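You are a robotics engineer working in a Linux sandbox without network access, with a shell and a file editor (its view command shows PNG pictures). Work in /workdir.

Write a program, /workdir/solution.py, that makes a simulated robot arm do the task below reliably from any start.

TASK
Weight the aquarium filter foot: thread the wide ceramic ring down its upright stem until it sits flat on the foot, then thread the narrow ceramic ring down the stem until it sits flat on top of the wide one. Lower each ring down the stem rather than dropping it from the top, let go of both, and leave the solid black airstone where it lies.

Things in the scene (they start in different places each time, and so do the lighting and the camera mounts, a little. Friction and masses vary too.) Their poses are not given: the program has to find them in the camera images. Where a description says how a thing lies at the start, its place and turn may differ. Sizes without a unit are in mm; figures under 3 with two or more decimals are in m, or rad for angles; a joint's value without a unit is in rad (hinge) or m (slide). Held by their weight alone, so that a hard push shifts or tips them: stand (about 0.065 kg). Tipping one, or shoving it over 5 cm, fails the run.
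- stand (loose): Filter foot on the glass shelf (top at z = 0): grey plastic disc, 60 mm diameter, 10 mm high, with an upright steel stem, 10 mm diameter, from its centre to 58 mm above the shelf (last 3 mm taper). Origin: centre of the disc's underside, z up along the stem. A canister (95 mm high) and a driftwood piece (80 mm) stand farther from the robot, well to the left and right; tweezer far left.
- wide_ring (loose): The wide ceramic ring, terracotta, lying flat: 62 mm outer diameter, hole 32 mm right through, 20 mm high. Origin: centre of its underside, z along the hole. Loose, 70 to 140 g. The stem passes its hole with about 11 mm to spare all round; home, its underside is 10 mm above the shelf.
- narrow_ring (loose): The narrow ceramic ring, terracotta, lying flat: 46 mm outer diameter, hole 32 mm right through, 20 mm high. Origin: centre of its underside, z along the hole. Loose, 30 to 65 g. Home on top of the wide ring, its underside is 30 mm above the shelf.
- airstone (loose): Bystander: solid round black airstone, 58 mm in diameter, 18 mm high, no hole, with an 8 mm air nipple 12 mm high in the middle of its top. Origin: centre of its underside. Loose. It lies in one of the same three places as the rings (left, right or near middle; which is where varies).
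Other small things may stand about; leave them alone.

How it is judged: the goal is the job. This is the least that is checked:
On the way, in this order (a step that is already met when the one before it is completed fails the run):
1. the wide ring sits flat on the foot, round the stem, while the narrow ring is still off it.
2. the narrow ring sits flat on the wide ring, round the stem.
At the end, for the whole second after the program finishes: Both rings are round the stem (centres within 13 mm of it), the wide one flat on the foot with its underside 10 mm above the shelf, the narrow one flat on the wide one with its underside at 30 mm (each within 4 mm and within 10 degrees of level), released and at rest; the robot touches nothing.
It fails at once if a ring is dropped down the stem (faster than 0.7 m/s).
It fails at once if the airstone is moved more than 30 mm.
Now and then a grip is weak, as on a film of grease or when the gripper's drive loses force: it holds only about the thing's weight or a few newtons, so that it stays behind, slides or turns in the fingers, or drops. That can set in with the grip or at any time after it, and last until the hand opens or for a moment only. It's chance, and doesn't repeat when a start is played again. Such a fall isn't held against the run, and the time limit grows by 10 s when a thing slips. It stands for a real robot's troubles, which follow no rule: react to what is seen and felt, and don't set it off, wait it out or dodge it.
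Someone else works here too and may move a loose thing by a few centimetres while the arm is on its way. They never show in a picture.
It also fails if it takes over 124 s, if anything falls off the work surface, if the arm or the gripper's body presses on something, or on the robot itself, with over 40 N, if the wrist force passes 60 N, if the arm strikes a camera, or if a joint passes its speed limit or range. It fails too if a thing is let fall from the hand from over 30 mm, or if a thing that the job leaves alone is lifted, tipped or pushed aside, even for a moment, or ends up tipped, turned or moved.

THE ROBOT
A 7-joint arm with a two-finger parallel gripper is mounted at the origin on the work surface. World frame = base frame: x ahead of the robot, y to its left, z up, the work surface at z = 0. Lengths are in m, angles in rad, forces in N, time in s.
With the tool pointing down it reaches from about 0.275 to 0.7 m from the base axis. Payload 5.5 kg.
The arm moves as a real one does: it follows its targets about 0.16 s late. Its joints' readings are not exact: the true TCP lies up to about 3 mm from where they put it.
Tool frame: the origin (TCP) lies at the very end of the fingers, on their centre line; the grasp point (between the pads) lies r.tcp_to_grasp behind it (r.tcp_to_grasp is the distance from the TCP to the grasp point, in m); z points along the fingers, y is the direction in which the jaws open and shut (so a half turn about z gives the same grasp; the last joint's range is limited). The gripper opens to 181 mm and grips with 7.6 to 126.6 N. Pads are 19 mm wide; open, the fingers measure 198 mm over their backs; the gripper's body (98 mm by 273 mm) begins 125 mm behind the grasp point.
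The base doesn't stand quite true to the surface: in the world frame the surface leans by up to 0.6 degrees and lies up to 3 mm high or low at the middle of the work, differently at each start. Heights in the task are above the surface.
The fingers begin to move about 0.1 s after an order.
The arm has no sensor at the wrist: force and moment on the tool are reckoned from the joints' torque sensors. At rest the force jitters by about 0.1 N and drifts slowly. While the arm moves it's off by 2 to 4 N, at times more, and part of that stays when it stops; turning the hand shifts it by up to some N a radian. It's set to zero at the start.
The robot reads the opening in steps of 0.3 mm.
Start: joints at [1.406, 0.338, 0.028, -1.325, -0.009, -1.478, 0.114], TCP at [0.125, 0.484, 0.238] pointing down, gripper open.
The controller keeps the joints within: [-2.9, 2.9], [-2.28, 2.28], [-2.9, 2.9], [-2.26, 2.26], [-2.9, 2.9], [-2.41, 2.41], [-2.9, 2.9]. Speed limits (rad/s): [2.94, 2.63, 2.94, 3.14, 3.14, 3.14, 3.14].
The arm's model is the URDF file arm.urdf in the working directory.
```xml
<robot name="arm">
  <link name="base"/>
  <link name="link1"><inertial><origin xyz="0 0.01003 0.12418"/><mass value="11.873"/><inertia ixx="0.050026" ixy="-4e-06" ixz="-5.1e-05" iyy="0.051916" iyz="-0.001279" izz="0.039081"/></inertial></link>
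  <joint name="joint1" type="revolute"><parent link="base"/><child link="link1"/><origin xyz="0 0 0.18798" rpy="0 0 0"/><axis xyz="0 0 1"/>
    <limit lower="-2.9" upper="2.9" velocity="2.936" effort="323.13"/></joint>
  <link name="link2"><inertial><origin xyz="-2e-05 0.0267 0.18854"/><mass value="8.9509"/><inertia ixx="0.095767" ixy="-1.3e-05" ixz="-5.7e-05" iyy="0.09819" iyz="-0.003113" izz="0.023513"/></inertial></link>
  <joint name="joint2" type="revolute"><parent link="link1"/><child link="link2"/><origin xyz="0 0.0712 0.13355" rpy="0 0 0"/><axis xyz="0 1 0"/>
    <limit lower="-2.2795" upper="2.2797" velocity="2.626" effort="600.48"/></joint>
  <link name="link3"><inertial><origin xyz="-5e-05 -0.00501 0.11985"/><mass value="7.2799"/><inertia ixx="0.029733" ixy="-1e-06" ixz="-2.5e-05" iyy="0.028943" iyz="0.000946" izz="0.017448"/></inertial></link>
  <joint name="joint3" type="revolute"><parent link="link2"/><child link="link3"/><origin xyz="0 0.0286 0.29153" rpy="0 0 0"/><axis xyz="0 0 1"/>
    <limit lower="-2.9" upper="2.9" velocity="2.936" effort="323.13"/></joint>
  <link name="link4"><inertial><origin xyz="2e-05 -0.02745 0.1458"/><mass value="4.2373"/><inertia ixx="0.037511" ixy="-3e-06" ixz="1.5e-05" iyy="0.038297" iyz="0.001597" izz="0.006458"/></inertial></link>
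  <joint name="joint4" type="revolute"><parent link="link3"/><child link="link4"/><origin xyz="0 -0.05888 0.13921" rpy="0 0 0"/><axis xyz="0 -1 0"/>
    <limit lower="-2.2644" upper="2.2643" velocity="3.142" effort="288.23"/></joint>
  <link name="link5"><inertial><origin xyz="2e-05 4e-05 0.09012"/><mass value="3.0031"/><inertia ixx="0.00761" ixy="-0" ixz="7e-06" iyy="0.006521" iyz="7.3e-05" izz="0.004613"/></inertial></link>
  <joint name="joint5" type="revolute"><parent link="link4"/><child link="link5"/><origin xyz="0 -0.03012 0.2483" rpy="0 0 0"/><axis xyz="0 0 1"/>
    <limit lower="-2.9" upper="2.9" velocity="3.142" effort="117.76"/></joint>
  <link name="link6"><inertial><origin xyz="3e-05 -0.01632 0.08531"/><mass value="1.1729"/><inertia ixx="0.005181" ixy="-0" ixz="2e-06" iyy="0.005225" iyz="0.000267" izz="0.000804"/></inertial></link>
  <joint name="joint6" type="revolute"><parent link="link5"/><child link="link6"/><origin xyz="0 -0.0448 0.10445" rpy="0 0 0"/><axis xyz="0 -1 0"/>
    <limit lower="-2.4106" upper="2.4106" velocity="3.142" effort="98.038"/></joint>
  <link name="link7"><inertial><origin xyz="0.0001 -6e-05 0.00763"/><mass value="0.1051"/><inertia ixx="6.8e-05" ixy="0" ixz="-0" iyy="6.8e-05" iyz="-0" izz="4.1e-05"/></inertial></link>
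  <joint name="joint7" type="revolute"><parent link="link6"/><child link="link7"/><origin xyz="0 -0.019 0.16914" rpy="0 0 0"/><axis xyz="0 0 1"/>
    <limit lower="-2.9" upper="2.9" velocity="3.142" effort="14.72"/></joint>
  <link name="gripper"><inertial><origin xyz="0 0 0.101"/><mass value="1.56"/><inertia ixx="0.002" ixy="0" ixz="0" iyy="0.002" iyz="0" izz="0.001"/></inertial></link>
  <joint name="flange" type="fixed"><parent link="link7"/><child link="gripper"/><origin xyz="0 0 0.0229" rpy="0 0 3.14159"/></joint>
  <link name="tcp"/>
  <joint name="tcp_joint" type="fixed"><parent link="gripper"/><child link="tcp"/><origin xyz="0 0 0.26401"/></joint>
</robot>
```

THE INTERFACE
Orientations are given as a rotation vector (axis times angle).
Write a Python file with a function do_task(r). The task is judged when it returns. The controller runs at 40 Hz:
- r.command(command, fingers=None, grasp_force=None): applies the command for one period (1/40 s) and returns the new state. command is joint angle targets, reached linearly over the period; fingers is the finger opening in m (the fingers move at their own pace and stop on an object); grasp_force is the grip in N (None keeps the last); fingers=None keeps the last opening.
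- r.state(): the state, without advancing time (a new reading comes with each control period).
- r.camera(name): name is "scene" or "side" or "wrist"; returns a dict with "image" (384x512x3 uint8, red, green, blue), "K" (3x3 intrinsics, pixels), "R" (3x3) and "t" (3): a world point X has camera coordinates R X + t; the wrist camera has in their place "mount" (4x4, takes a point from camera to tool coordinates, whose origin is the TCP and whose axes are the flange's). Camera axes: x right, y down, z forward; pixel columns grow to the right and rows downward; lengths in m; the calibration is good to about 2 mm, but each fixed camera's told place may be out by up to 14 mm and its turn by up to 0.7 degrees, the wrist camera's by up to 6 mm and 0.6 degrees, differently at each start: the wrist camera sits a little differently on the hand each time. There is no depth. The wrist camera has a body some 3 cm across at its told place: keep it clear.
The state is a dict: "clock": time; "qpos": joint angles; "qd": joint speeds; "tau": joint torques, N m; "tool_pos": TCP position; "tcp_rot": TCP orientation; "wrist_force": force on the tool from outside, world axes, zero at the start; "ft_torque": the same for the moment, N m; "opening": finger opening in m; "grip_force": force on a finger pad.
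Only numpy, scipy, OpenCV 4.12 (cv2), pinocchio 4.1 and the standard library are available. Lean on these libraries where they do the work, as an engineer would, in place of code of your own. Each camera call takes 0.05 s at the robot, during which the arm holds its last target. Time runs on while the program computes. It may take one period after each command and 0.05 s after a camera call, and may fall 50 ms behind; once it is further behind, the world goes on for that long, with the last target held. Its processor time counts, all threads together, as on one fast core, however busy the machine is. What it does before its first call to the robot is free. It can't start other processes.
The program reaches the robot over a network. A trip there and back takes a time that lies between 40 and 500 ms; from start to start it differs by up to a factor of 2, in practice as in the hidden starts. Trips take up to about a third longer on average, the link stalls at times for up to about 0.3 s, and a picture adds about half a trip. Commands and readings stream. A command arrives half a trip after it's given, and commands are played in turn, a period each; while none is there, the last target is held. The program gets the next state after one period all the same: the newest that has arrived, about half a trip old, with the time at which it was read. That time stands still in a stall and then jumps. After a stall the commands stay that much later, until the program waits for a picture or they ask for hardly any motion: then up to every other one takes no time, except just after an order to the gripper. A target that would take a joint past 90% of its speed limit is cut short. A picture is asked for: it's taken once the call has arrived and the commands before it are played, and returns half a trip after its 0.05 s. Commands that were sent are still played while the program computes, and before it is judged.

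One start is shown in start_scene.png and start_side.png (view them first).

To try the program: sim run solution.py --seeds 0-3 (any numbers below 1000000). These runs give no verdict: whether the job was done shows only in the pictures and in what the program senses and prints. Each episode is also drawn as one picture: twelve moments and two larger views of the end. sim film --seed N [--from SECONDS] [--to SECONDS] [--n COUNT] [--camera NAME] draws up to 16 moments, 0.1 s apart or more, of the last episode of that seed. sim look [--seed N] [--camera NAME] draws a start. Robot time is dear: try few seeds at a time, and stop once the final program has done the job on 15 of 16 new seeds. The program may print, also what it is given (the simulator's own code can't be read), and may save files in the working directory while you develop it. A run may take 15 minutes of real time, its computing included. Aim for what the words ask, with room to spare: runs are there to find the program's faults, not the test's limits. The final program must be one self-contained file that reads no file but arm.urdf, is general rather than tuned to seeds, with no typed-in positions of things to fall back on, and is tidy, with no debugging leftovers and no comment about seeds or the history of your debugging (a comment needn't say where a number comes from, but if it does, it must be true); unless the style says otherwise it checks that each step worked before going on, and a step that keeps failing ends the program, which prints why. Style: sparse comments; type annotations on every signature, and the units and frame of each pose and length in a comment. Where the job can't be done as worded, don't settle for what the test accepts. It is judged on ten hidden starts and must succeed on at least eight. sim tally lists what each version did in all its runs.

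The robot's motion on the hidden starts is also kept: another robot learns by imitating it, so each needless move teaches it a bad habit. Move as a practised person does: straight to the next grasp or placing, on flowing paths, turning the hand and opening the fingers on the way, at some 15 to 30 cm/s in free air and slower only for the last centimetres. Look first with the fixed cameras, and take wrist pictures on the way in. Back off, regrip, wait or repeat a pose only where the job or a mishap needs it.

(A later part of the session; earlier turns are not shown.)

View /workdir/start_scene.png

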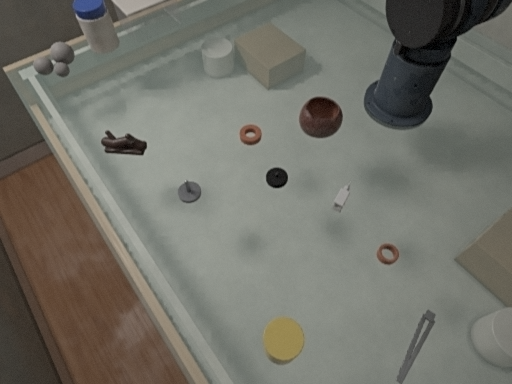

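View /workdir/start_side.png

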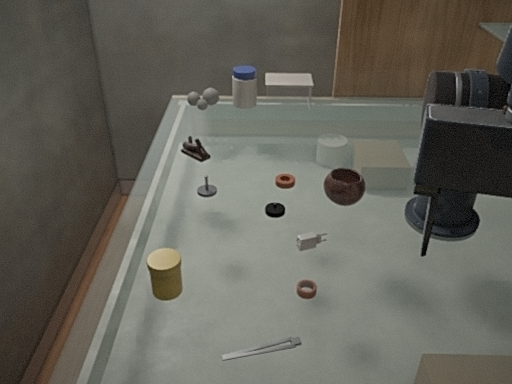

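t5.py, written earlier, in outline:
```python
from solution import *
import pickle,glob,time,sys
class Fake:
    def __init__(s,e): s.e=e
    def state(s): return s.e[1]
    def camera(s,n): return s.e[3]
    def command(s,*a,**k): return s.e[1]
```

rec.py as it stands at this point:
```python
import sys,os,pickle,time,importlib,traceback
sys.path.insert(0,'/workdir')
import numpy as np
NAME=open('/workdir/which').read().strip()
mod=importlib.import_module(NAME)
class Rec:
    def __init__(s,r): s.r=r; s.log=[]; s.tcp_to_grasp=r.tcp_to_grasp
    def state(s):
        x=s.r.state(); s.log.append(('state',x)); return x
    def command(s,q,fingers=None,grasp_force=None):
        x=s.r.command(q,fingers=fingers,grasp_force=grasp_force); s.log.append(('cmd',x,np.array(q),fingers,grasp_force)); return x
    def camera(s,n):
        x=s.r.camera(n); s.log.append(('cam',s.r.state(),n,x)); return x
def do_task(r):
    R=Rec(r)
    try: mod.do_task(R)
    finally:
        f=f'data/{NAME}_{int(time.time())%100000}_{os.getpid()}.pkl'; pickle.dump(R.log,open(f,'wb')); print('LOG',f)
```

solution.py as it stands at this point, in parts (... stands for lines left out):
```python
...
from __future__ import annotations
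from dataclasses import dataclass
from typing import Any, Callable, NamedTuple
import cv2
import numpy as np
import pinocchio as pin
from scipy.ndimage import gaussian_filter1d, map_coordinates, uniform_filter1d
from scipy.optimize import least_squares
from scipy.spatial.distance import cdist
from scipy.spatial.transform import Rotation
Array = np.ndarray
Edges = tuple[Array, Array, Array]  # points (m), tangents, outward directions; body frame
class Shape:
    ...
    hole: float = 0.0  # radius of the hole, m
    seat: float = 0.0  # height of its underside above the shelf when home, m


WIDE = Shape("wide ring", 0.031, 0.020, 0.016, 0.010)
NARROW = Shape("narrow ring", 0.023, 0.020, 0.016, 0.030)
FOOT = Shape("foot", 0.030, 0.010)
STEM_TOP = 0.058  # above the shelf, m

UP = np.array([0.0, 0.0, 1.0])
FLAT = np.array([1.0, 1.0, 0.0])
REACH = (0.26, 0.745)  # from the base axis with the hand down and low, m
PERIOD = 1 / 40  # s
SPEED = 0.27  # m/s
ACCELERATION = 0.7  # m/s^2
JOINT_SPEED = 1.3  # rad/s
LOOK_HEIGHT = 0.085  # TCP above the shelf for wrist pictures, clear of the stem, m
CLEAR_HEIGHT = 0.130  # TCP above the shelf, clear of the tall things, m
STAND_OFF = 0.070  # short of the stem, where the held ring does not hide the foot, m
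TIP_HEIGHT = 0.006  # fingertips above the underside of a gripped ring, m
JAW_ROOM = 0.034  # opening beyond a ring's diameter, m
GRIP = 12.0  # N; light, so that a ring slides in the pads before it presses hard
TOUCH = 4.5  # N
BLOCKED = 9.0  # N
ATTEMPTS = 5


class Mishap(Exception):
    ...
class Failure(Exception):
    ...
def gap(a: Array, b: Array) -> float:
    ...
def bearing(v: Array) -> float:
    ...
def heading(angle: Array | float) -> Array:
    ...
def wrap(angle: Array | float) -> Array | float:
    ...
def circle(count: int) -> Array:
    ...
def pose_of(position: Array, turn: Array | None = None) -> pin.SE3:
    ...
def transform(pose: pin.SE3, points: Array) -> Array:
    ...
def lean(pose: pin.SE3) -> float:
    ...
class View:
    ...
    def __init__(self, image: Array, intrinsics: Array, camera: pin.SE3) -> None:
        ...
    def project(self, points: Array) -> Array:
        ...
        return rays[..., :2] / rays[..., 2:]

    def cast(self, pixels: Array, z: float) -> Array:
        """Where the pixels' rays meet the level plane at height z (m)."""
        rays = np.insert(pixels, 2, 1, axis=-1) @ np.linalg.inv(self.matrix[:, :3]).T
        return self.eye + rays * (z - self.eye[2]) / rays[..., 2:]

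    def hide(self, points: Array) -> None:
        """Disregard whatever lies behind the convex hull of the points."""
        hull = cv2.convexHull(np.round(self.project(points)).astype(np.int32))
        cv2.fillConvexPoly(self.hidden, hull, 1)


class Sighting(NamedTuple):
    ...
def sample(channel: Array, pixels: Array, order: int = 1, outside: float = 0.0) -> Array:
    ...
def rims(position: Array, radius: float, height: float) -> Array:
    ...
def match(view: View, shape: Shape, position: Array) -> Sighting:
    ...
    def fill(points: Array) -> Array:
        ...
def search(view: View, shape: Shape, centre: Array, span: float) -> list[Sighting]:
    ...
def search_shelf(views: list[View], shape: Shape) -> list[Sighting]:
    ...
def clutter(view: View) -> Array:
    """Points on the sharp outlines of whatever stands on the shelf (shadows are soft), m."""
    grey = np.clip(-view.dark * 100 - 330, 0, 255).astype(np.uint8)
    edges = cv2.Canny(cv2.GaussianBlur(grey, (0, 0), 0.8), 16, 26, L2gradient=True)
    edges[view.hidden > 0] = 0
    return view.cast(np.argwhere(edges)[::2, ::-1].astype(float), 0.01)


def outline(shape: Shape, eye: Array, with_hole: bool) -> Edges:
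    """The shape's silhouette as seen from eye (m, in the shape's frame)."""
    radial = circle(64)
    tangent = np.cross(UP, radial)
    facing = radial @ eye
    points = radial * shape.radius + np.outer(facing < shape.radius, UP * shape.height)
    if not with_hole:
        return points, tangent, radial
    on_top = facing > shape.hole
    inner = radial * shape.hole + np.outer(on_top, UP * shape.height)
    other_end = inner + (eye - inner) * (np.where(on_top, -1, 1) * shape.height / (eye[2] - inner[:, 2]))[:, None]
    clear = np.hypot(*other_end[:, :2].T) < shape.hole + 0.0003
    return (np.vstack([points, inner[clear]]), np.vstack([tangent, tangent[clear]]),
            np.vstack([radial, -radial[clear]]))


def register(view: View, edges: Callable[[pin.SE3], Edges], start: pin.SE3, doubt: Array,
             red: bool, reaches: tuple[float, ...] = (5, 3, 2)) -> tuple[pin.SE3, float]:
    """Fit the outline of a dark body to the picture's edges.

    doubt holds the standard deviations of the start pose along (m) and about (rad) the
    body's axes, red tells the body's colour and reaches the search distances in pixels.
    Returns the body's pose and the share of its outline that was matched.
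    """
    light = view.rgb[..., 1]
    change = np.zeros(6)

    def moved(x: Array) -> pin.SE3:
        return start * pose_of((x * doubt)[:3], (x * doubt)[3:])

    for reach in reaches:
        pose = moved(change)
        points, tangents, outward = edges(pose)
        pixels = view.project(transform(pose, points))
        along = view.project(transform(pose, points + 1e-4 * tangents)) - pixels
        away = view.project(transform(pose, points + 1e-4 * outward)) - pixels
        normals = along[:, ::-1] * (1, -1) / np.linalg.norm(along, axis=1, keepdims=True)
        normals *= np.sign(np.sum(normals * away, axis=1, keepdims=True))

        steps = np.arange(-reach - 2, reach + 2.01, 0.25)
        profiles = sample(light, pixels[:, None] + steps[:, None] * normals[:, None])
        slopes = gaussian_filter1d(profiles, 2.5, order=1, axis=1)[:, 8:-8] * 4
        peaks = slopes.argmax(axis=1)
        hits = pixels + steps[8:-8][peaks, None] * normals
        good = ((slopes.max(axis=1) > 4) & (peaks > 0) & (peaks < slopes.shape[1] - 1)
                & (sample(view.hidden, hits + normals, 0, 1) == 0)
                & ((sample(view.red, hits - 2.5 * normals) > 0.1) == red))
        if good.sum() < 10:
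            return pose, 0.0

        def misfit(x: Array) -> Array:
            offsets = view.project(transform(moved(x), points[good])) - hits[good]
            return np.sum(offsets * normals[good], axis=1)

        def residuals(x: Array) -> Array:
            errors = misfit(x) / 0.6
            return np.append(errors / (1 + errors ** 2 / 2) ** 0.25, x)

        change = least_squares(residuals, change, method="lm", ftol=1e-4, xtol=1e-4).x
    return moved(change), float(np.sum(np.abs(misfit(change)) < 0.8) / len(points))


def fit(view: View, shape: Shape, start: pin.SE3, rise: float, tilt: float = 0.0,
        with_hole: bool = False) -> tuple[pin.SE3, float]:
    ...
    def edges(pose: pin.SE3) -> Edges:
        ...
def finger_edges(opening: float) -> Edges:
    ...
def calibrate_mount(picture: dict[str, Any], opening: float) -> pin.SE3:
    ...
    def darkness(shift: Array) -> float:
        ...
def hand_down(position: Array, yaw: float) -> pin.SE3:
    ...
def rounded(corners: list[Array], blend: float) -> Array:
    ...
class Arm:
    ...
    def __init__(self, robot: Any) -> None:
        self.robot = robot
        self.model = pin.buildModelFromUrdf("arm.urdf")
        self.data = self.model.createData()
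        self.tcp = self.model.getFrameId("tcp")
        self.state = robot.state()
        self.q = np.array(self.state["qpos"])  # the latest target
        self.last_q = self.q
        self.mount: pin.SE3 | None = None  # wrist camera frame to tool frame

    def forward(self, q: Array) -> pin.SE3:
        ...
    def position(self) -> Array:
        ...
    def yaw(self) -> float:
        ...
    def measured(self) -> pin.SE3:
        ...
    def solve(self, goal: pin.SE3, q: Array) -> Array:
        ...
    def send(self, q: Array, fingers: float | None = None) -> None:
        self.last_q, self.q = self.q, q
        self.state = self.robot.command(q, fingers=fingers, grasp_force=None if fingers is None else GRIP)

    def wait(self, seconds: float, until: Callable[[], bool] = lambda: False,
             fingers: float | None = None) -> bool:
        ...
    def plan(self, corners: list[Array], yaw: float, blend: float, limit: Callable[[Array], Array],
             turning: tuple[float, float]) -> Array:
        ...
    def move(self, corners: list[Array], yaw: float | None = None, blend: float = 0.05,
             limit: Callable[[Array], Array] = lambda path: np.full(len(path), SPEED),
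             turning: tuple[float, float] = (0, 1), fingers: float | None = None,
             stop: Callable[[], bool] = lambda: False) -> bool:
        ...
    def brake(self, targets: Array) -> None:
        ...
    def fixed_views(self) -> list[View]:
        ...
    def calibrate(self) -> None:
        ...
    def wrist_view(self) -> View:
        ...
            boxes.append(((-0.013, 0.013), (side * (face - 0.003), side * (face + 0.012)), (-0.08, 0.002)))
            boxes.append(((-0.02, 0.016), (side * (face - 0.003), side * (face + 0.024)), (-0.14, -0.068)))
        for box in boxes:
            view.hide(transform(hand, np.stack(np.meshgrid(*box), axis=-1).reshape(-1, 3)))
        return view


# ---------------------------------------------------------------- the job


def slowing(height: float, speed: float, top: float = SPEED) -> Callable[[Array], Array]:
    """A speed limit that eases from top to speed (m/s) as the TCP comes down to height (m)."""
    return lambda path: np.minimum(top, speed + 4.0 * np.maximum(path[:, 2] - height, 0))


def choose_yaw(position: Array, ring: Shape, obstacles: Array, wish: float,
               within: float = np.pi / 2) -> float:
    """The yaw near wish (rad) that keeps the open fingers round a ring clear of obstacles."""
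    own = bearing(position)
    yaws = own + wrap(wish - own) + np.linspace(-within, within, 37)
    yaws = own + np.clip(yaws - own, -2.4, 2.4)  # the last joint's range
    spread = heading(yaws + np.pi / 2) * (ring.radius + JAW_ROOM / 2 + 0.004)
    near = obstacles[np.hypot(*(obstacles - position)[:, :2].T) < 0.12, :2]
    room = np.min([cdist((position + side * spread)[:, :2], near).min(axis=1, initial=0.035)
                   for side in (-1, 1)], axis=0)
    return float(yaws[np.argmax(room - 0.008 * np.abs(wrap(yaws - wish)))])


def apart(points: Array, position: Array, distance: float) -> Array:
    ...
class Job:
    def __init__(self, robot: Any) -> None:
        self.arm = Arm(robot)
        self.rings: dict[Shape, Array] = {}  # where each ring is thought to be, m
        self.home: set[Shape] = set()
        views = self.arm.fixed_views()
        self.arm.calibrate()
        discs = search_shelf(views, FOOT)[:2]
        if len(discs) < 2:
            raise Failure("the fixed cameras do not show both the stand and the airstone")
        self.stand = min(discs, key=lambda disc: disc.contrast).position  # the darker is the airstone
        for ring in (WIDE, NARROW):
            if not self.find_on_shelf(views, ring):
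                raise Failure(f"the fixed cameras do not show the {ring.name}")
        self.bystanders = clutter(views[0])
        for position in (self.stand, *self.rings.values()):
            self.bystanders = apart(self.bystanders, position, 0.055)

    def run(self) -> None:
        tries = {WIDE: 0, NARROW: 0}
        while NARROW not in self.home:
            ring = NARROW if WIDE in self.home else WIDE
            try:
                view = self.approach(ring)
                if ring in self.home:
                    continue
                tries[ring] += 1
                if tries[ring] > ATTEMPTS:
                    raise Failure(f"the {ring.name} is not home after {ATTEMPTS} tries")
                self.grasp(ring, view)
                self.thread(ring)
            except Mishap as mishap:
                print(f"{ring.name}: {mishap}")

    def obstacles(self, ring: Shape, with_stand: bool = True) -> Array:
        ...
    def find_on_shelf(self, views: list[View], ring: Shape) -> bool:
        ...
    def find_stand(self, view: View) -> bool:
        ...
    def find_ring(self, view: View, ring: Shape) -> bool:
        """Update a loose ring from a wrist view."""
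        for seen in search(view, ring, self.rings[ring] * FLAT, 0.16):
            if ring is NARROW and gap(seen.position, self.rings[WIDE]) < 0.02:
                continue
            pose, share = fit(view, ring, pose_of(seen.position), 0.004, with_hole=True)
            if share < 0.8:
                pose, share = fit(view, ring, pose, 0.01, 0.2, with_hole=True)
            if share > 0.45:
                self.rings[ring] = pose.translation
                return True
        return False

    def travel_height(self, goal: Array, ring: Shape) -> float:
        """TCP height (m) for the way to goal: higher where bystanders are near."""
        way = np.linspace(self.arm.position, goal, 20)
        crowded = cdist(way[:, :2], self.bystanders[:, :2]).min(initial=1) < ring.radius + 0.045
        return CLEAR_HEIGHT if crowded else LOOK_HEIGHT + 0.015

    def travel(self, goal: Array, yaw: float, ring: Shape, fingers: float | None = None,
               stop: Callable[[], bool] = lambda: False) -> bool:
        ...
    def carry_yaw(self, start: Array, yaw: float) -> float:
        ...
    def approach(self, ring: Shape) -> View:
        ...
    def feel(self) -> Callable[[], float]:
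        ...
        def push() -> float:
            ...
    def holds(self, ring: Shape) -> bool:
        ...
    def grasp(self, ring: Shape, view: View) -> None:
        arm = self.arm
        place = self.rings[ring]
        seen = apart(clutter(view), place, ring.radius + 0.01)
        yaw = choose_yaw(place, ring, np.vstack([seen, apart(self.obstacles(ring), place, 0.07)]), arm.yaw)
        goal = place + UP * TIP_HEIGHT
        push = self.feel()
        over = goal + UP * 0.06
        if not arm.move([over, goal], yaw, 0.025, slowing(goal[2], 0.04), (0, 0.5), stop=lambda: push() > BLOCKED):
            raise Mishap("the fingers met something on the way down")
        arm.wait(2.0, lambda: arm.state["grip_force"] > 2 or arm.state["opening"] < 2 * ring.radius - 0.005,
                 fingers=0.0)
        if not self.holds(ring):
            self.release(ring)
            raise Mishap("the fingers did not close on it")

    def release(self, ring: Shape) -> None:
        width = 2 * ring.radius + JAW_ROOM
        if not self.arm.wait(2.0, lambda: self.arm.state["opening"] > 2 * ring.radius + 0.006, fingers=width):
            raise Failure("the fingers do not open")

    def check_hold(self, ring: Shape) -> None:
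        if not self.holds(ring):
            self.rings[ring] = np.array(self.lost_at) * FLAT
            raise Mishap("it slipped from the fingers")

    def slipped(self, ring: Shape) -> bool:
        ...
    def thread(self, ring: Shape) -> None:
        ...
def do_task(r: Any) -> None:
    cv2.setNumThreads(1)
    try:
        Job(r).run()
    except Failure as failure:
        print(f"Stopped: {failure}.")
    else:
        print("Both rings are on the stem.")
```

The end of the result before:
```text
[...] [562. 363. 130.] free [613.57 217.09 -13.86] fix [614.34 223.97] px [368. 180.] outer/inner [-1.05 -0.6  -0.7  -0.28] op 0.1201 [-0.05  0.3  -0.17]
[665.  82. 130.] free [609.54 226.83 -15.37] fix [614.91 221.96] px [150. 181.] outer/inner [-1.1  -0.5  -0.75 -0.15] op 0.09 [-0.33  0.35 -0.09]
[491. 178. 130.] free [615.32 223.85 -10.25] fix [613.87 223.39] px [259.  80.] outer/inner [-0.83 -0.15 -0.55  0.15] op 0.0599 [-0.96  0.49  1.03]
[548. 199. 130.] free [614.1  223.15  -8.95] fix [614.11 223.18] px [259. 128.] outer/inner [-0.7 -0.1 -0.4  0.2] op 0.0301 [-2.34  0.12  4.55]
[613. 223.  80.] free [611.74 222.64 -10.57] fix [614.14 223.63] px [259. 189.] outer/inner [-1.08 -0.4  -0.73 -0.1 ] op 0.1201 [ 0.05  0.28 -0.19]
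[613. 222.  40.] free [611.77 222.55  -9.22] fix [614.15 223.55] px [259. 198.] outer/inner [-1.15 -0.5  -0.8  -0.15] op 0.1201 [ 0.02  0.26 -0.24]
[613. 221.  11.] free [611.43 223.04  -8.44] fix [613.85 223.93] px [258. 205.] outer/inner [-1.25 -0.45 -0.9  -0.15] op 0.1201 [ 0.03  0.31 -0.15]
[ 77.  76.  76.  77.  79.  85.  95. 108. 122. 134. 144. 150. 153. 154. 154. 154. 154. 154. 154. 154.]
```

```bash
cd /workdir; cat > t7.py <<'E'
from t5 import *
ims=[]
for f,k in zip(sorted(glob.glob('data/v0_*'))+sorted(glob.glob('data/cal_*')),(2,2,-1,-1)):
    L=pickle.load(open(f,'rb')); C=[e for e in L if e[0]=='cam' and e[2]=='wrist']
    m=calibrate_mount(C[0][3],C[0][1]['opening']); e=C[k]; v,a=view_of(e,m)
    h=a.measured.translation; s=search(v,WIDE,h-UP*.01,.05)[0]; p,_=fit(v,WIDE,pose_of(s.position),0,0,True)
    c=v.project(p.translation+UP*.01).round().astype(int)-50
    im=cv2.resize(e[3]['image'][c[1]:c[1]+100,c[0]:c[0]+100,::-1],None,fx=9,fy=9,interpolation=cv2.INTER_CUBIC); im=cv2.convertScaleAbs(im,alpha=1.5)
    for r in(.031,.016):
        for q in v.project(rims(p.translation,r,.02).reshape(-1,3)): cv2.circle(im,tuple(((q-c+.5)*9).astype(int)),2,(0,255,0),-1)
    ims.append(im)
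cv2.imwrite('m.png',np.vstack([np.hstack(ims[:2]),np.hstack(ims[2:])]))
E
python3 t7.py
```

View /workdir/m.png

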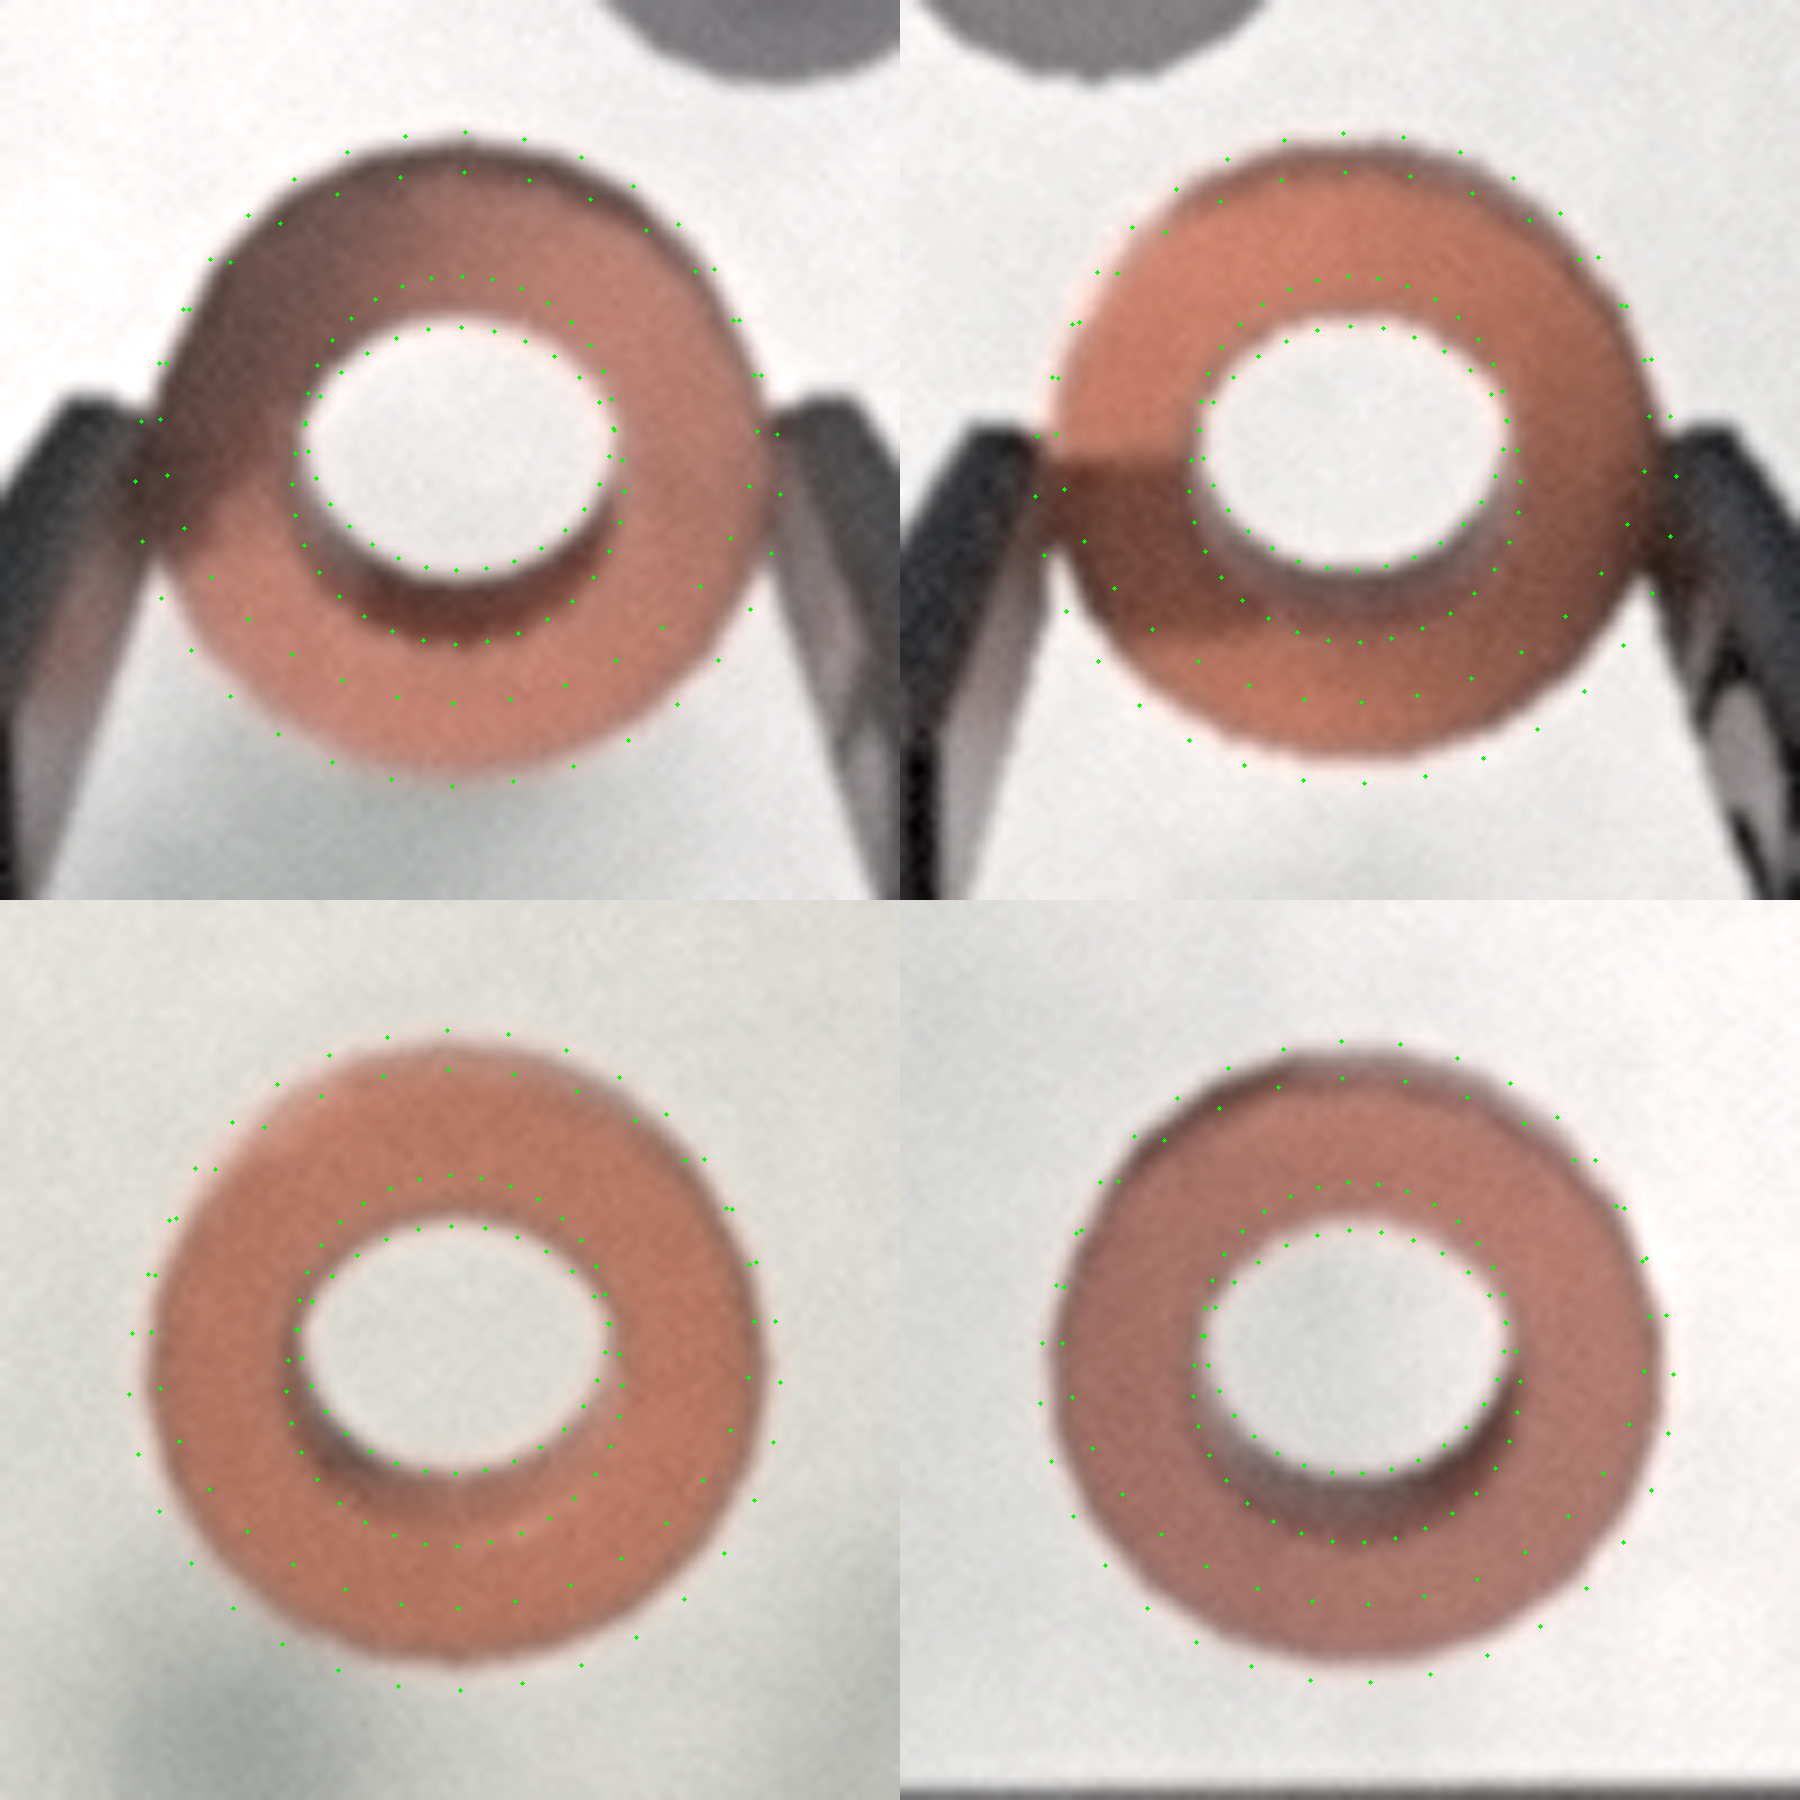

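```bash
cd /workdir; cat > t8.py <<'E'
from t5 import *
import solution as S
np.set_printoptions(precision=2,suppress=True,linewidth=200)
for f in sorted(glob.glob('data/v0_*')):
    L=pickle.load(open(f,'rb')); C=[e for e in L if e[0]=='cam' and e[2]=='wrist']
    m=calibrate_mount(C[0][3],C[0][1]['opening'])
    for e in C[1:]: print(round(e[1]['opening'],4),(calibrate_mount(e[3],e[1]['opening']).translation-m.translation)*1e3)
def meas(v,pts,tg,o):
    px=v.project(pts); al=v.project(pts+1e-4*tg)-px; n=al[:,::-1]*(1,-1)/np.linalg.norm(al,axis=1,keepdims=True); n*=np.sign(np.sum(n*(v.project(pts+1e-4*o)-px),1,keepdims=True))
    st=np.arange(-3,3,.02); pr=sample(v.rgb[...,1],px[:,None]+st[:,None]*n[:,None])
    return px+st[gaussian_filter1d(pr,30,order=1,axis=1).argmax(1)][:,None]*n,n
for f,z0,ks in zip(sorted(glob.glob('data/cal_*'))+sorted(glob.glob('data/v0_*'))*2,(-.0035,.001,0,0,0,0),((7,8,9),(7,8,9),(1,),(1,),(4,),(4,))):
    L=pickle.load(open(f,'rb')); C=[e for e in L if e[0]=='cam' and e[2]=='wrist']
    m=calibrate_mount(C[0][3],C[0][1]['opening'])
    for k in ks:
        sh=NARROW if k==4 else WIDE
        v,a=view_of(C[k],m); h=a.measured.translation; s=search(v,sh,h*FLAT,.1)
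        p0,_=fit(v,sh,pose_of(s[0].position*FLAT+UP*z0),0,0,True)
        P,T,O=outline(sh,p0.actInv(v.eye),True); hit,n=meas(v,transform(p0,P),T,O); outer=np.arange(len(P))<64
        def res(x):
            Q=P-O*np.where(outer,x[2],x[3])[:,None]+np.outer(np.where(P[:,2]>.01,-1,1)*x[4],UP)+[x[0],x[1],0]
            return np.sum((v.project(transform(p0,Q))-hit)*n,1)
        r=least_squares(res,np.zeros(5),loss='soft_l1',f_scale=.3,x_scale=1e-3); print(f,sh.name,r.x*1e3,res(r.x).std().round(2))
E
python3 t8.py
```

```text
0.097 [-0.4  -0.1   0.26]
0.0623 [-1.25 -0.17 -0.14]
0.0623 [-1.09  0.13  0.81]
0.0809 [-0.92 -0.09  0.91]
0.0459 [-1.18  0.   -1.88]
0.0459 [-1.4  -0.18 -2.02]
0.076 [-0.68 -0.2   0.16]
0.097 [-0.38  0.84  0.1 ]
The fingers are not clear in the wrist picture: keeping the told camera mount.
0.0605 [-3.3   0.81 -0.55]
0.0605 [-1.48  0.56  3.42]
0.0809 [-1.03  0.85  1.05]
0.0447 [-2.92  0.57  9.82]
The fingers are not clear in the wrist picture: keeping the told camera mount.
0.0447 [-3.3   0.81 -0.55]
0.076 [-1.09  0.7   0.58]
data/cal_14285_9710.pkl wide ring [ 0.02 -0.04  0.74 -0.15  1.92] 0.17
data/cal_14285_9710.pkl wide ring [ 0.07 -0.02  0.73 -0.14  1.69] 0.18
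data/cal_14285_9710.pkl wide ring [ 0.06 -0.04  0.74 -0.1   1.53] 0.18
data/cal_14285_9711.pkl wide ring [ 0.02 -0.03  0.72  0.04  2.58] 0.14
data/cal_14285_9711.pkl wide ring [ 0.05 -0.02  0.78  0.08  1.95] 0.16
data/cal_14285_9711.pkl wide ring [0.1  0.05 0.73 0.01 2.01] 0.17
data/v0_13967_7398.pkl wide ring [-0.03 -0.08  0.64 -0.02  2.33] 0.23
data/v0_13967_7399.pkl wide ring [ 0.02 -0.06  1.26 -0.15  1.93] 0.14
data/v0_13967_7398.pkl narrow ring [ 0.02  0.04  0.41 -0.3   3.15] 0.13
data/v0_13967_7399.pkl narrow ring [ 0.2  -0.04  0.68 -0.64  3.05] 0.2
```

```bash
cd /workdir; cat > edit.py <<'E'
s=open('solution.py').read()
def rep(a,b):
    global s
    assert s.count(a)==1,a
    s=s.replace(a,b)
rep('''STEM_TOP = 0.058  # above the shelf, m
''','''STACK = Shape("both rings", 0.027, 0.040, 0.016, 0.010)  # their rough outline
INSET = 0.0008  # how far inside its nominal radius a thing's outline shows, m
ROUNDING = 0.002  # how far from its faces a rounded rim's outline lies, m
''')
rep('TIP_HEIGHT = 0.006','TIP_HEIGHT = 0.007')
rep('GRIP = 12.0','GRIP = 10.0')
rep('''    grey = np.clip(-view.dark * 100 - 330, 0, 255).astype(np.uint8)
    edges = cv2.Canny(cv2.GaussianBlur(grey, (0, 0), 0.8), 16, 26, L2gradient=True)
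''','''    levels = np.clip(np.log(view.rgb) * 100 - 330, 0, 255).astype(np.uint8)
    edges = cv2.Canny(cv2.GaussianBlur(levels, (0, 0), 0.8), 16, 28, L2gradient=True)
''')
a=s.index('    facing = radial @ eye'); b=s.index('def register')
s=s[:a]+'''    facing = radial @ eye
    low, high = ROUNDING, shape.height - ROUNDING
    outer = radial * (shape.radius - INSET) + np.outer(np.where(facing < shape.radius, high, low), UP)
    if not with_hole:
        return outer, tangent, radial
    level = np.where(facing > shape.hole, high, low)
    inner = radial * shape.hole + np.outer(level, UP)
    other_end = inner + (eye - inner) * ((low + high - 2 * level) / (eye[2] - level))[:, None]
    clear = np.hypot(*other_end[:, :2].T) < shape.hole + 0.0003
    return (np.vstack([outer, inner[clear]]), np.vstack([tangent, tangent[clear]]),
            np.vstack([radial, -radial[clear]]))


'''+s[b:]
rep('''    def hide(self''','''    def settle(self, position: Array, z: float) -> Array:
        """The point at height z (m) on the line of sight to a position."""
        return self.cast(self.project(position), z)

    def hide(self''')
rep('''        self.last_q = self.q
''','')
rep('self.last_q, self.q = self.q, q','self.q = q')
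a=s.index('# ---------------------------------------------------------------- the job')
s=s[:a]+open('job.txt').read()
open('solution.py','w').write(s)
E
cat > job.txt <<'E'
# ---------------------------------------------------------------- the job


def slowing(height: float, speed: float, top: float = SPEED) -> Callable[[Array], Array]:
    """A speed limit that eases from top to speed (m/s) as the TCP comes down to height (m)."""
    return lambda path: np.minimum(top, speed + 4.0 * np.maximum(path[:, 2] - height, 0))


def apart(points: Array, position: Array, distance: float) -> Array:
    """The points farther than distance (m) from a position, horizontally."""
    return points[np.hypot(*(points - position)[:, :2].T) > distance]


def choose_yaw(position: Array, ring: Shape, obstacles: Array, wish: float,
               within: float = np.pi / 2) -> float:
    """The yaw near wish (rad) that keeps the open fingers round a ring clear of obstacles."""
    own = bearing(position)
    turns = wrap(wish - own) + np.linspace(-within, within, 37)
    yaws = own + np.clip(turns, -MAX_TURN, MAX_TURN)
    spread = heading(yaws + np.pi / 2) * (ring.radius + JAW_ROOM / 2 + 0.004)
    room = np.min([cdist((position + side * spread)[:, :2], obstacles[:, :2]).min(axis=1, initial=0.032)
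                   for side in (-1, 1)], axis=0)
    return float(yaws[np.argmax(room - 0.008 * np.abs(wrap(yaws - wish)))])


class Gauge:
    """The upward push on the tool (N) beyond its recent level, which wanders."""

    def __init__(self, arm: Arm) -> None:
        self.arm = arm
        self.readings: dict[float, float] = {}  # by time of reading

    def push(self) -> float:
        self.readings[self.arm.state["clock"]] = self.arm.state["wrist_force"][2]
        recent = list(self.readings.values())[-60:]
        return float(min(recent[-2:]) - np.median(recent))


class Job:
    """What is known of the scene, and the steps that stack the rings."""

    def __init__(self, robot: Any) -> None:
        self.arm = Arm(robot)
        self.rings: dict[Shape, Array] = {}  # where each ring is thought to be, m
        self.home: set[Shape] = set()
        self.felt_seat = False  # the last ring let go of was felt to touch down at its seat
        self.shelf = 0.0  # the shelf's height in the world frame, m
        self.last_held = self.arm.position  # the TCP when a ring was last felt in the fingers, m

        views = self.arm.fixed_views()
        self.arm.calibrate()
        discs = search_shelf(views, FOOT)[:2]
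        if len(discs) < 2:
            raise Failure("the fixed cameras do not show both the stand and the airstone")
        self.stand = min(discs, key=lambda disc: disc.contrast).position  # the darker is the airstone
        for ring in (WIDE, NARROW):
            if not self.find_on_shelf(views, ring):
                raise Failure(f"the fixed cameras do not show the {ring.name}")
        self.bystanders = clutter(views[0])
        for position in (self.stand, *self.rings.values()):
            self.bystanders = apart(self.bystanders, position, 0.055)

    def run(self) -> None:
        tries = {WIDE: 0, NARROW: 0}
        while NARROW not in self.home:
            ring = NARROW if WIDE in self.home else WIDE
            view = None if self.holds(ring) else self.approach(ring)
            if ring in self.home:
                continue
            tries[ring] += 1
            if tries[ring] > ATTEMPTS:
                raise Failure(f"the {ring.name} is not home after {ATTEMPTS} tries")
            try:
                if view is not None:
                    self.grasp(ring, view)
                self.lower(ring, self.carry(ring))
            except Mishap as mishap:
                print(f"Trouble with the {ring.name}: {mishap}.")

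    def obstacles(self, *but: Shape) -> Array:
        """Points on the outlines of all things except the given ones, m."""
        things = [(position, ring.radius) for ring, position in self.rings.items()
                  if ring not in but and ring not in self.home]
        if FOOT not in but:
            things.append((self.stand, FOOT.radius))
        return np.vstack([self.bystanders] + [p + circle(32) * radius for p, radius in things])

    def find_on_shelf(self, views: list[View], ring: Shape) -> bool:
        """Update a loose ring from the fixed views."""
        for seen in search_shelf(views, ring):
            taken = self.stand if WIDE in self.home else self.rings.get(WIDE)
            if ring is WIDE or gap(seen.position, taken) > 0.05:
                self.rings[ring] = seen.position
                return True
        return False

    def find_stand(self, view: View) -> bool:
        """Update the stand from a wrist view, and whether the wide ring is home on it."""
        discs = [disc for disc in search(view, FOOT, self.stand, 0.07)
                 if disc.score > 0.7 and disc.contrast < 1.1]
        for disc in sorted(discs, key=lambda disc: gap(disc.position, self.stand)):
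            foot, share = fit(view, FOOT, pose_of(disc.position), 0.01)
            if share > 0.5:
                self.stand = view.settle(foot.translation, self.shelf) * FLAT
                self.home.clear()
                return True

        for seen in search(view, WIDE, self.stand + UP * WIDE.seat, 0.07):
            ring, share = fit(view, WIDE, pose_of(seen.position), 0.01)
            top = ring.translation + UP * WIDE.height
            hole, around = (np.median(sample(view.dark, view.project(top + circle(24) * radius)))
                            for radius in (0.008, 0.045))
            if share < 0.5 or hole < around + 0.15:
                continue
            # The foot darkens the hole, but shows beside the ring only if that is off centre.
            under = ring.translation - UP * WIDE.seat
            foot, share = max((fit(view, FOOT, pose_of(under + offset), 0.0) for offset in circle(6) * 0.007),
                              key=lambda result: result[1])
            offset = foot.translation - under if share > 0.25 else np.zeros(3)
            if np.linalg.norm(offset) < 0.013:
                self.rings[WIDE] = view.settle(ring.translation, self.shelf + WIDE.seat)
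                self.stand = (self.rings[WIDE] + offset) * FLAT
                self.home.add(WIDE)
                return True
        return False

    def find_ring(self, view: View, ring: Shape) -> bool:
        """Update a loose ring from a wrist view."""
        for seen in search(view, ring, self.rings[ring] * FLAT, 0.16):
            if ring is NARROW and gap(seen.position, self.stand) < 0.02:
                continue
            pose, share = fit(view, ring, pose_of(seen.position), 0.01, 0.1, with_hole=True)
            if share < 0.45:
                continue
            self.rings[ring] = pose.translation
            if lean(pose) < 0.1 and pose.translation[2] < 0.012:
                # Apparent size tells the height no better than the shelf's nominal level does.
                self.shelf = float(np.clip(0.4 * pose.translation[2], -0.003, 0.003))
                self.rings[ring] = view.settle(pose.translation, self.shelf)
            return True
        return False

    def shows_stack(self, side: View) -> bool:
        """Whether the side view shows two rings on the stand rather than one."""
        one, two = (max((seen.score for seen in search(side, shape, self.stand + UP * shape.seat, 0.04)),
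                        default=0.0) for shape in (WIDE, STACK))
        print("DBG stack", one, two)
        return two > one

    def travel(self, goal: Array, yaw: float, ring: Shape, fingers: float | None = None,
               stop: Callable[[], bool] = lambda: False) -> None:
        """Rise if low, cross over and come down to goal (m) in one sweep."""
        start = self.arm.position
        way = np.linspace(start, goal, 20)[:, :2]
        radii = np.linalg.norm(way, axis=1)
        crowded = cdist(way, self.bystanders[:, :2]).min(initial=1) < ring.radius + 0.045
        ceiling = np.interp(radii.max(), (0.72, REACH[1]), (CLEAR_HEIGHT, LOOK_HEIGHT))
        height = min(ceiling, CLEAR_HEIGHT if crowded else LOOK_HEIGHT + 0.018)
        distance = gap(start, goal)
        low = start[2] < LOOK_HEIGHT - 0.01
        corners = []
        if low and distance > 0.003:
            corners.append(start * FLAT + UP * (height if distance > 0.05 else goal[2]))
        if start[2] > CLEAR_HEIGHT and radii.min() < REACH[0] + 0.08:
            middle = (start + goal) / 2
            corners.append(middle * FLAT + heading(bearing(middle)) * 0.1 + UP * (start[2] + height) / 2)
        if distance > 0.08:
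            corners.append((goal + (start - goal) * 0.03 / distance) * FLAT + UP * height)
        rise = max(0.0, LOOK_HEIGHT - 0.025 - start[2])
        self.arm.move([*corners, goal], yaw, 0.04 if low else 0.2, fingers=fingers, stop=stop,
                      turning=(rise / (distance + height), 1))

    def facing_stand(self, start: Array, yaw: float) -> float:
        """The yaw nearest to the given one at which the camera leads on the way from start to the stand."""
        way = bearing(self.stand - start) if gap(self.stand, start) > 0.02 else yaw
        own = bearing(self.stand)
        way = own + wrap(way - own)
        return way + float(np.clip(yaw - way, -0.8, 0.8))

    def approach(self, ring: Shape) -> View:
        """Go above the ring and see exactly where it lies, or that it is home."""
        for _ in range(4):
            place = self.rings[ring] * FLAT
            at_stand = gap(place, self.stand) < 0.02
            yaw = self.arm.yaw if at_stand else choose_yaw(
                place, ring, self.obstacles(ring), self.facing_stand(place, bearing(place)))
            self.travel(place + UP * LOOK_HEIGHT, yaw, ring, fingers=2 * ring.radius + JAW_ROOM)
            view = self.arm.wrist_view()
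            sees_stand = gap(place, self.stand) < 0.08 and self.find_stand(view)
            if ring in self.home:
                return view
            if self.find_ring(view, ring):
                print("DBG ring", (self.rings[ring] - place) * 1e3, self.arm.state["clock"])
                if gap(self.rings[ring], place) < 0.06:
                    return view
                continue
            may_be_stacked = ring is NARROW and sees_stand and WIDE in self.home
            if not (may_be_stacked and self.felt_seat):
                views = self.arm.fixed_views()
                if self.find_on_shelf(views, ring):
                    continue
                if not (may_be_stacked and self.shows_stack(views[1])):
                    self.rings[ring] = self.stand
                    continue
            self.home.add(NARROW)
            return view
        raise Failure(f"the {ring.name} is nowhere to be seen lying flat")

    def holds(self, ring: Shape) -> bool:
        held = abs(self.arm.state["opening"] - 2 * ring.radius) < 0.005
        if held:
            self.last_held = np.array(self.arm.state["tool_pos"])
        return held

    def check_hold(self, ring: Shape) -> None:
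        if not self.holds(ring):
            self.rings[ring] = self.last_held * FLAT
            raise Mishap("it slipped from the fingers")

    def release(self, ring: Shape) -> None:
        def is_open() -> bool:
            return self.arm.state["opening"] > 2 * ring.radius + 0.006

        if not self.arm.wait(3.0, is_open, fingers=2 * ring.radius + JAW_ROOM):
            raise Failure("the fingers do not open")

    def grasp(self, ring: Shape, view: View) -> None:
        arm, place = self.arm, self.rings[ring]
        self.felt_seat = False
        obstacles = np.vstack([apart(clutter(view), place, ring.radius + 0.01),
                               apart(self.obstacles(ring), place, ring.radius + 0.01)])
        yaw = choose_yaw(place, ring, obstacles, arm.yaw)
        goal = place + UP * TIP_HEIGHT
        over = goal * FLAT + UP * max(0.055, arm.position[2] - 0.03 + 0.4 * gap(goal, arm.position))
        gauge = Gauge(arm)
        arm.move([over, goal], yaw, 0.025, slowing(goal[2], 0.04), turning=(0, 0.55),
                 stop=lambda: gauge.push() > BLOCKED)
        if gauge.push() > BLOCKED and arm.measured.translation[2] > goal[2] + 0.006:
            raise Mishap("the fingers met something on the way down")

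        def is_closed() -> bool:
            return (self.holds(ring) and arm.state["grip_force"] > 0.1
                    or arm.state["opening"] < 2 * ring.radius - 0.005)

        arm.wait(2.5, is_closed, fingers=0.0)
        if not self.holds(ring):
            self.release(ring)
            raise Mishap("the fingers did not close on it")

    def carry(self, ring: Shape) -> Array:
        """Bring the ring up to the stand and return the TCP position (m) that seats it."""
        arm = self.arm
        start = arm.position
        yaw = choose_yaw(self.stand, ring, self.obstacles(ring, FOOT), self.facing_stand(start, arm.yaw), 0.4)
        way = bearing(self.stand - start) if gap(self.stand, start) > 0.02 else yaw
        way = yaw + np.clip(wrap(way - yaw), -0.9, 0.9)
        self.travel(self.stand - heading(way) * STAND_OFF + UP * (LOOK_HEIGHT + 0.01), yaw, ring,
                    stop=lambda: not self.holds(ring))
        self.check_hold(ring)
        view = arm.wrist_view()
        self.check_hold(ring)

        hand = arm.measured.translation
        expected = hand - UP * TIP_HEIGHT
        seen = search(view, ring, expected, 0.014)
        held, share = fit(view, ring, pose_of(seen[0].position if seen else expected), 0.008, 0.2, with_hole=True)
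        print("DBG held", share, (held.translation - expected) * 1e3, np.degrees(lean(held)))
        if share < 0.35 or lean(held) > 0.4:
            self.put_back(ring)
            raise Mishap("it does not sit squarely in the fingers")
        view.hide(transform(held, rims(np.zeros(3), ring.radius + 0.002, ring.height).reshape(-1, 3)))
        old = self.stand
        if not self.find_stand(view):
            self.refind_stand()
            raise Mishap("the stand is not where it was")
        print("DBG stand", self.stand * 1e3, (self.stand - old) * 1e3, self.arm.state["clock"])
        if ring is NARROW and WIDE not in self.home:
            self.put_back(ring)
            raise Mishap("the wide ring is not on the stand")

        centre = held.act(UP * ring.height / 2)
        if abs(held.translation[2] - expected[2]) < 0.006:  # no sure sign that it slid
            centre = view.settle(centre, expected[2] + ring.height / 2)
        return self.stand + UP * (self.shelf + ring.seat + ring.height / 2) + hand - centre

    def refind_stand(self) -> None:
        shape = WIDE if WIDE in self.home else FOOT
        near = [seen for seen in search_shelf(self.arm.fixed_views(), shape)
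                if gap(seen.position, self.stand) < 0.15 and seen.contrast < 0.9]
        if near:
            self.stand = min(near, key=lambda seen: gap(seen.position, self.stand)).position

    def touch_down(self, ring: Shape, goal: Array) -> bool:
        """Move across and lower the TCP to about goal (m); tells whether the ring was felt to land."""
        arm, gauge = self.arm, Gauge(self.arm)
        over = goal * FLAT + UP * arm.position[2]
        if not arm.move([over, goal + UP * 0.001], None, 0.018, slowing(goal[2] + 0.002, 0.012, 0.16),
                        stop=lambda: gauge.push() > BLOCKED or not self.holds(ring)):
            return self.holds(ring)
        yaw = arm.yaw
        for height in np.arange(0.001, -0.008, -CREEP * PERIOD):
            arm.send(arm.solve(hand_down(goal + UP * height, yaw), arm.q))
            if gauge.push() > TOUCH or not self.holds(ring):
                return self.holds(ring)
        return False

    def lower(self, ring: Shape, goal: Array) -> None:
        """Thread the held ring down the stem and let go of it."""
        landed = self.touch_down(ring, goal)
        self.check_hold(ring)
        short = self.arm.measured.translation[2] - goal[2]
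        print("DBG touch", landed, (self.arm.measured.translation - goal) * 1e3)
        if short > 0.018:
            raise Mishap("it caught on the stem")
        self.release(ring)
        self.rings[ring] = self.stand
        self.felt_seat = landed and abs(short) < 0.006
        if self.felt_seat and ring is WIDE:
            self.home.add(WIDE)

    def put_back(self, ring: Shape) -> None:
        """Set the held ring down where it was picked up."""
        place = self.rings[ring]
        self.travel(place * FLAT + UP * LOOK_HEIGHT, choose_yaw(place, ring, self.obstacles(ring), self.arm.yaw), ring)
        self.touch_down(ring, place + UP * (TIP_HEIGHT + 0.004))
        self.release(ring)


def do_task(r: Any) -> None:
    cv2.setNumThreads(1)
    np.set_printoptions(precision=1, suppress=True)  # DBG
    try:
        Job(r).run()
    except Failure as failure:
        print(f"Stopped: {failure}.")
    else:
        print("Both rings are on the stem.")
E
python3 edit.py; sed -i 's|^LOOK_HEIGHT|CREEP = 0.0025  # while feeling for a seat, m/s\nMAX_TURN = 2.4  # of the hand from the arm'"'"'s bearing, within the last joint'"'"'s range, rad\nLOOK_HEIGHT|' solution.py; echo solution > which; sim run rec.py --seeds 3-6
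```

```text
seed 3: ran (24.08 s, 0.14 s of it while the program computed)
  peaks (forces smoothed over 0.04 s; joint_speed as a share of its limit): {'wrist_N': 18.73, 'joint_speed': 0.25}; upsets: ['wide_ring was moved 25 mm at 3.6 s']
  printed:
    DBG ring [-12.7  22.8  -1.1] 5.0333
    DBG held 0.8373983739837398 [-3.4 -0.2 -3. ] 1.4131315782412248
    DBG stand [691.7 -62.2  -0. ] [-1.1  1.8 -0. ] 9.2333
    DBG touch True [0.2 0.  1.6]
    DBG ring [-2.   4.  -1.4] 14.475
    DBG held 0.8211382113821138 [-0.5  0.3 -2.5] 1.5897423545232214
    DBG stand [691.7 -63.2   0. ] [-0. -1.  0.] 18.4167
    DBG touch True [0.2 0.3 1.6]
    Both rings are on the stem.
    LOG data/solution_14480_12082.pkl
seed 4: ran (27.32 s, 0.12 s of it while the program computed)
  peaks (forces smoothed over 0.04 s; joint_speed as a share of its limit): {'wrist_N': 21.03, 'joint_speed': 0.34}
  printed:
    DBG ring [8.3 2.3 0.4] 5.675
    DBG held 0.8064516129032258 [-1.   0.8  0. ] 0.7244293581932958
    DBG stand [661.3 -64.8   0. ] [ 5.5 -1.5  0. ] 10.4667
    DBG touch True [ 0.1 -0.   0.7]
    DBG ring [6.  4.6 0.4] 16.075
    DBG held 0.8145161290322581 [2.1 0.1 1.6] 0.6968661360947865
    DBG stand [661.8 -66.8   0. ] [ 0.5 -2.   0. ] 20.2
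    DBG touch True [ 0.5 -0.4 -0.6]
    Both rings are on the stem.
    LOG data/solution_14485_12084.pkl
seed 5: ran (33.61 s, 0.22 s of it while the program computed)
  peaks (forces smoothed over 0.04 s; joint_speed as a share of its limit): {'wrist_N': 18.31, 'joint_speed': 0.33}
  printed:
    DBG ring [-1.  -0.9 -1.3] 5.8917
    DBG held 0.8306451612903226 [-3.4 -0.4 -8.2] 1.71023822147148
    DBG stand [706.   32.6  -0. ] [-1.8  1.9 -0. ] 9.9833
    DBG touch False [ 0.   0.  -6.7]
    DBG ring [-0.5  4.7 -0. ] 19.75
    DBG held 0.8064516129032258 [-0.3  0.2  0.8] 0.7846743895071551
    DBG stand [707.2  32.1   0. ] [ 1.  -0.3  0. ] 24.0583
    DBG touch True [ 0.   0.1 -6.8]
    DBG stack 0.9051497578620911 0.9158786535263062
    Both rings are on the stem.
    LOG data/solution_14502_12086.pkl
seed 6: ran (24.13 s, 0.13 s of it while the program computed)
  peaks (forces smoothed over 0.04 s; joint_speed as a share of its limit): {'wrist_N': 19.01, 'joint_speed': 0.26}
  printed:
    DBG ring [-2.6  1.5  1.5] 5.725
    DBG held 0.8455284552845529 [-0.9  0.1  0.1] 0.8664956864321067
    DBG stand [594.  71.   0.] [-3.8 -1.   0. ] 9.5583
    DBG touch True [ 0.2  0.1 -0.1]
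    DBG ring [-4.7  2.4  0.8] 14.9583
    DBG held 0.8145161290322581 [1.1 0.4 1.6] 0.4800647519136869
    DBG stand [594.5  71.1   0. ] [0.5 0.1 0. ] 18.1667
    DBG touch True [ 0.  -0.1 -0.2]
    Both rings are on the stem.
    LOG data/solution_14483_12085.pkl
seed 3 drawn, picture: /workdir/pics/film_10_3.png
seed 4 drawn, picture: /workdir/pics/film_10_4.png
seed 5 drawn, picture: /workdir/pics/film_10_5.png
seed 6 drawn, picture: /workdir/pics/film_10_6.png
4 run
```

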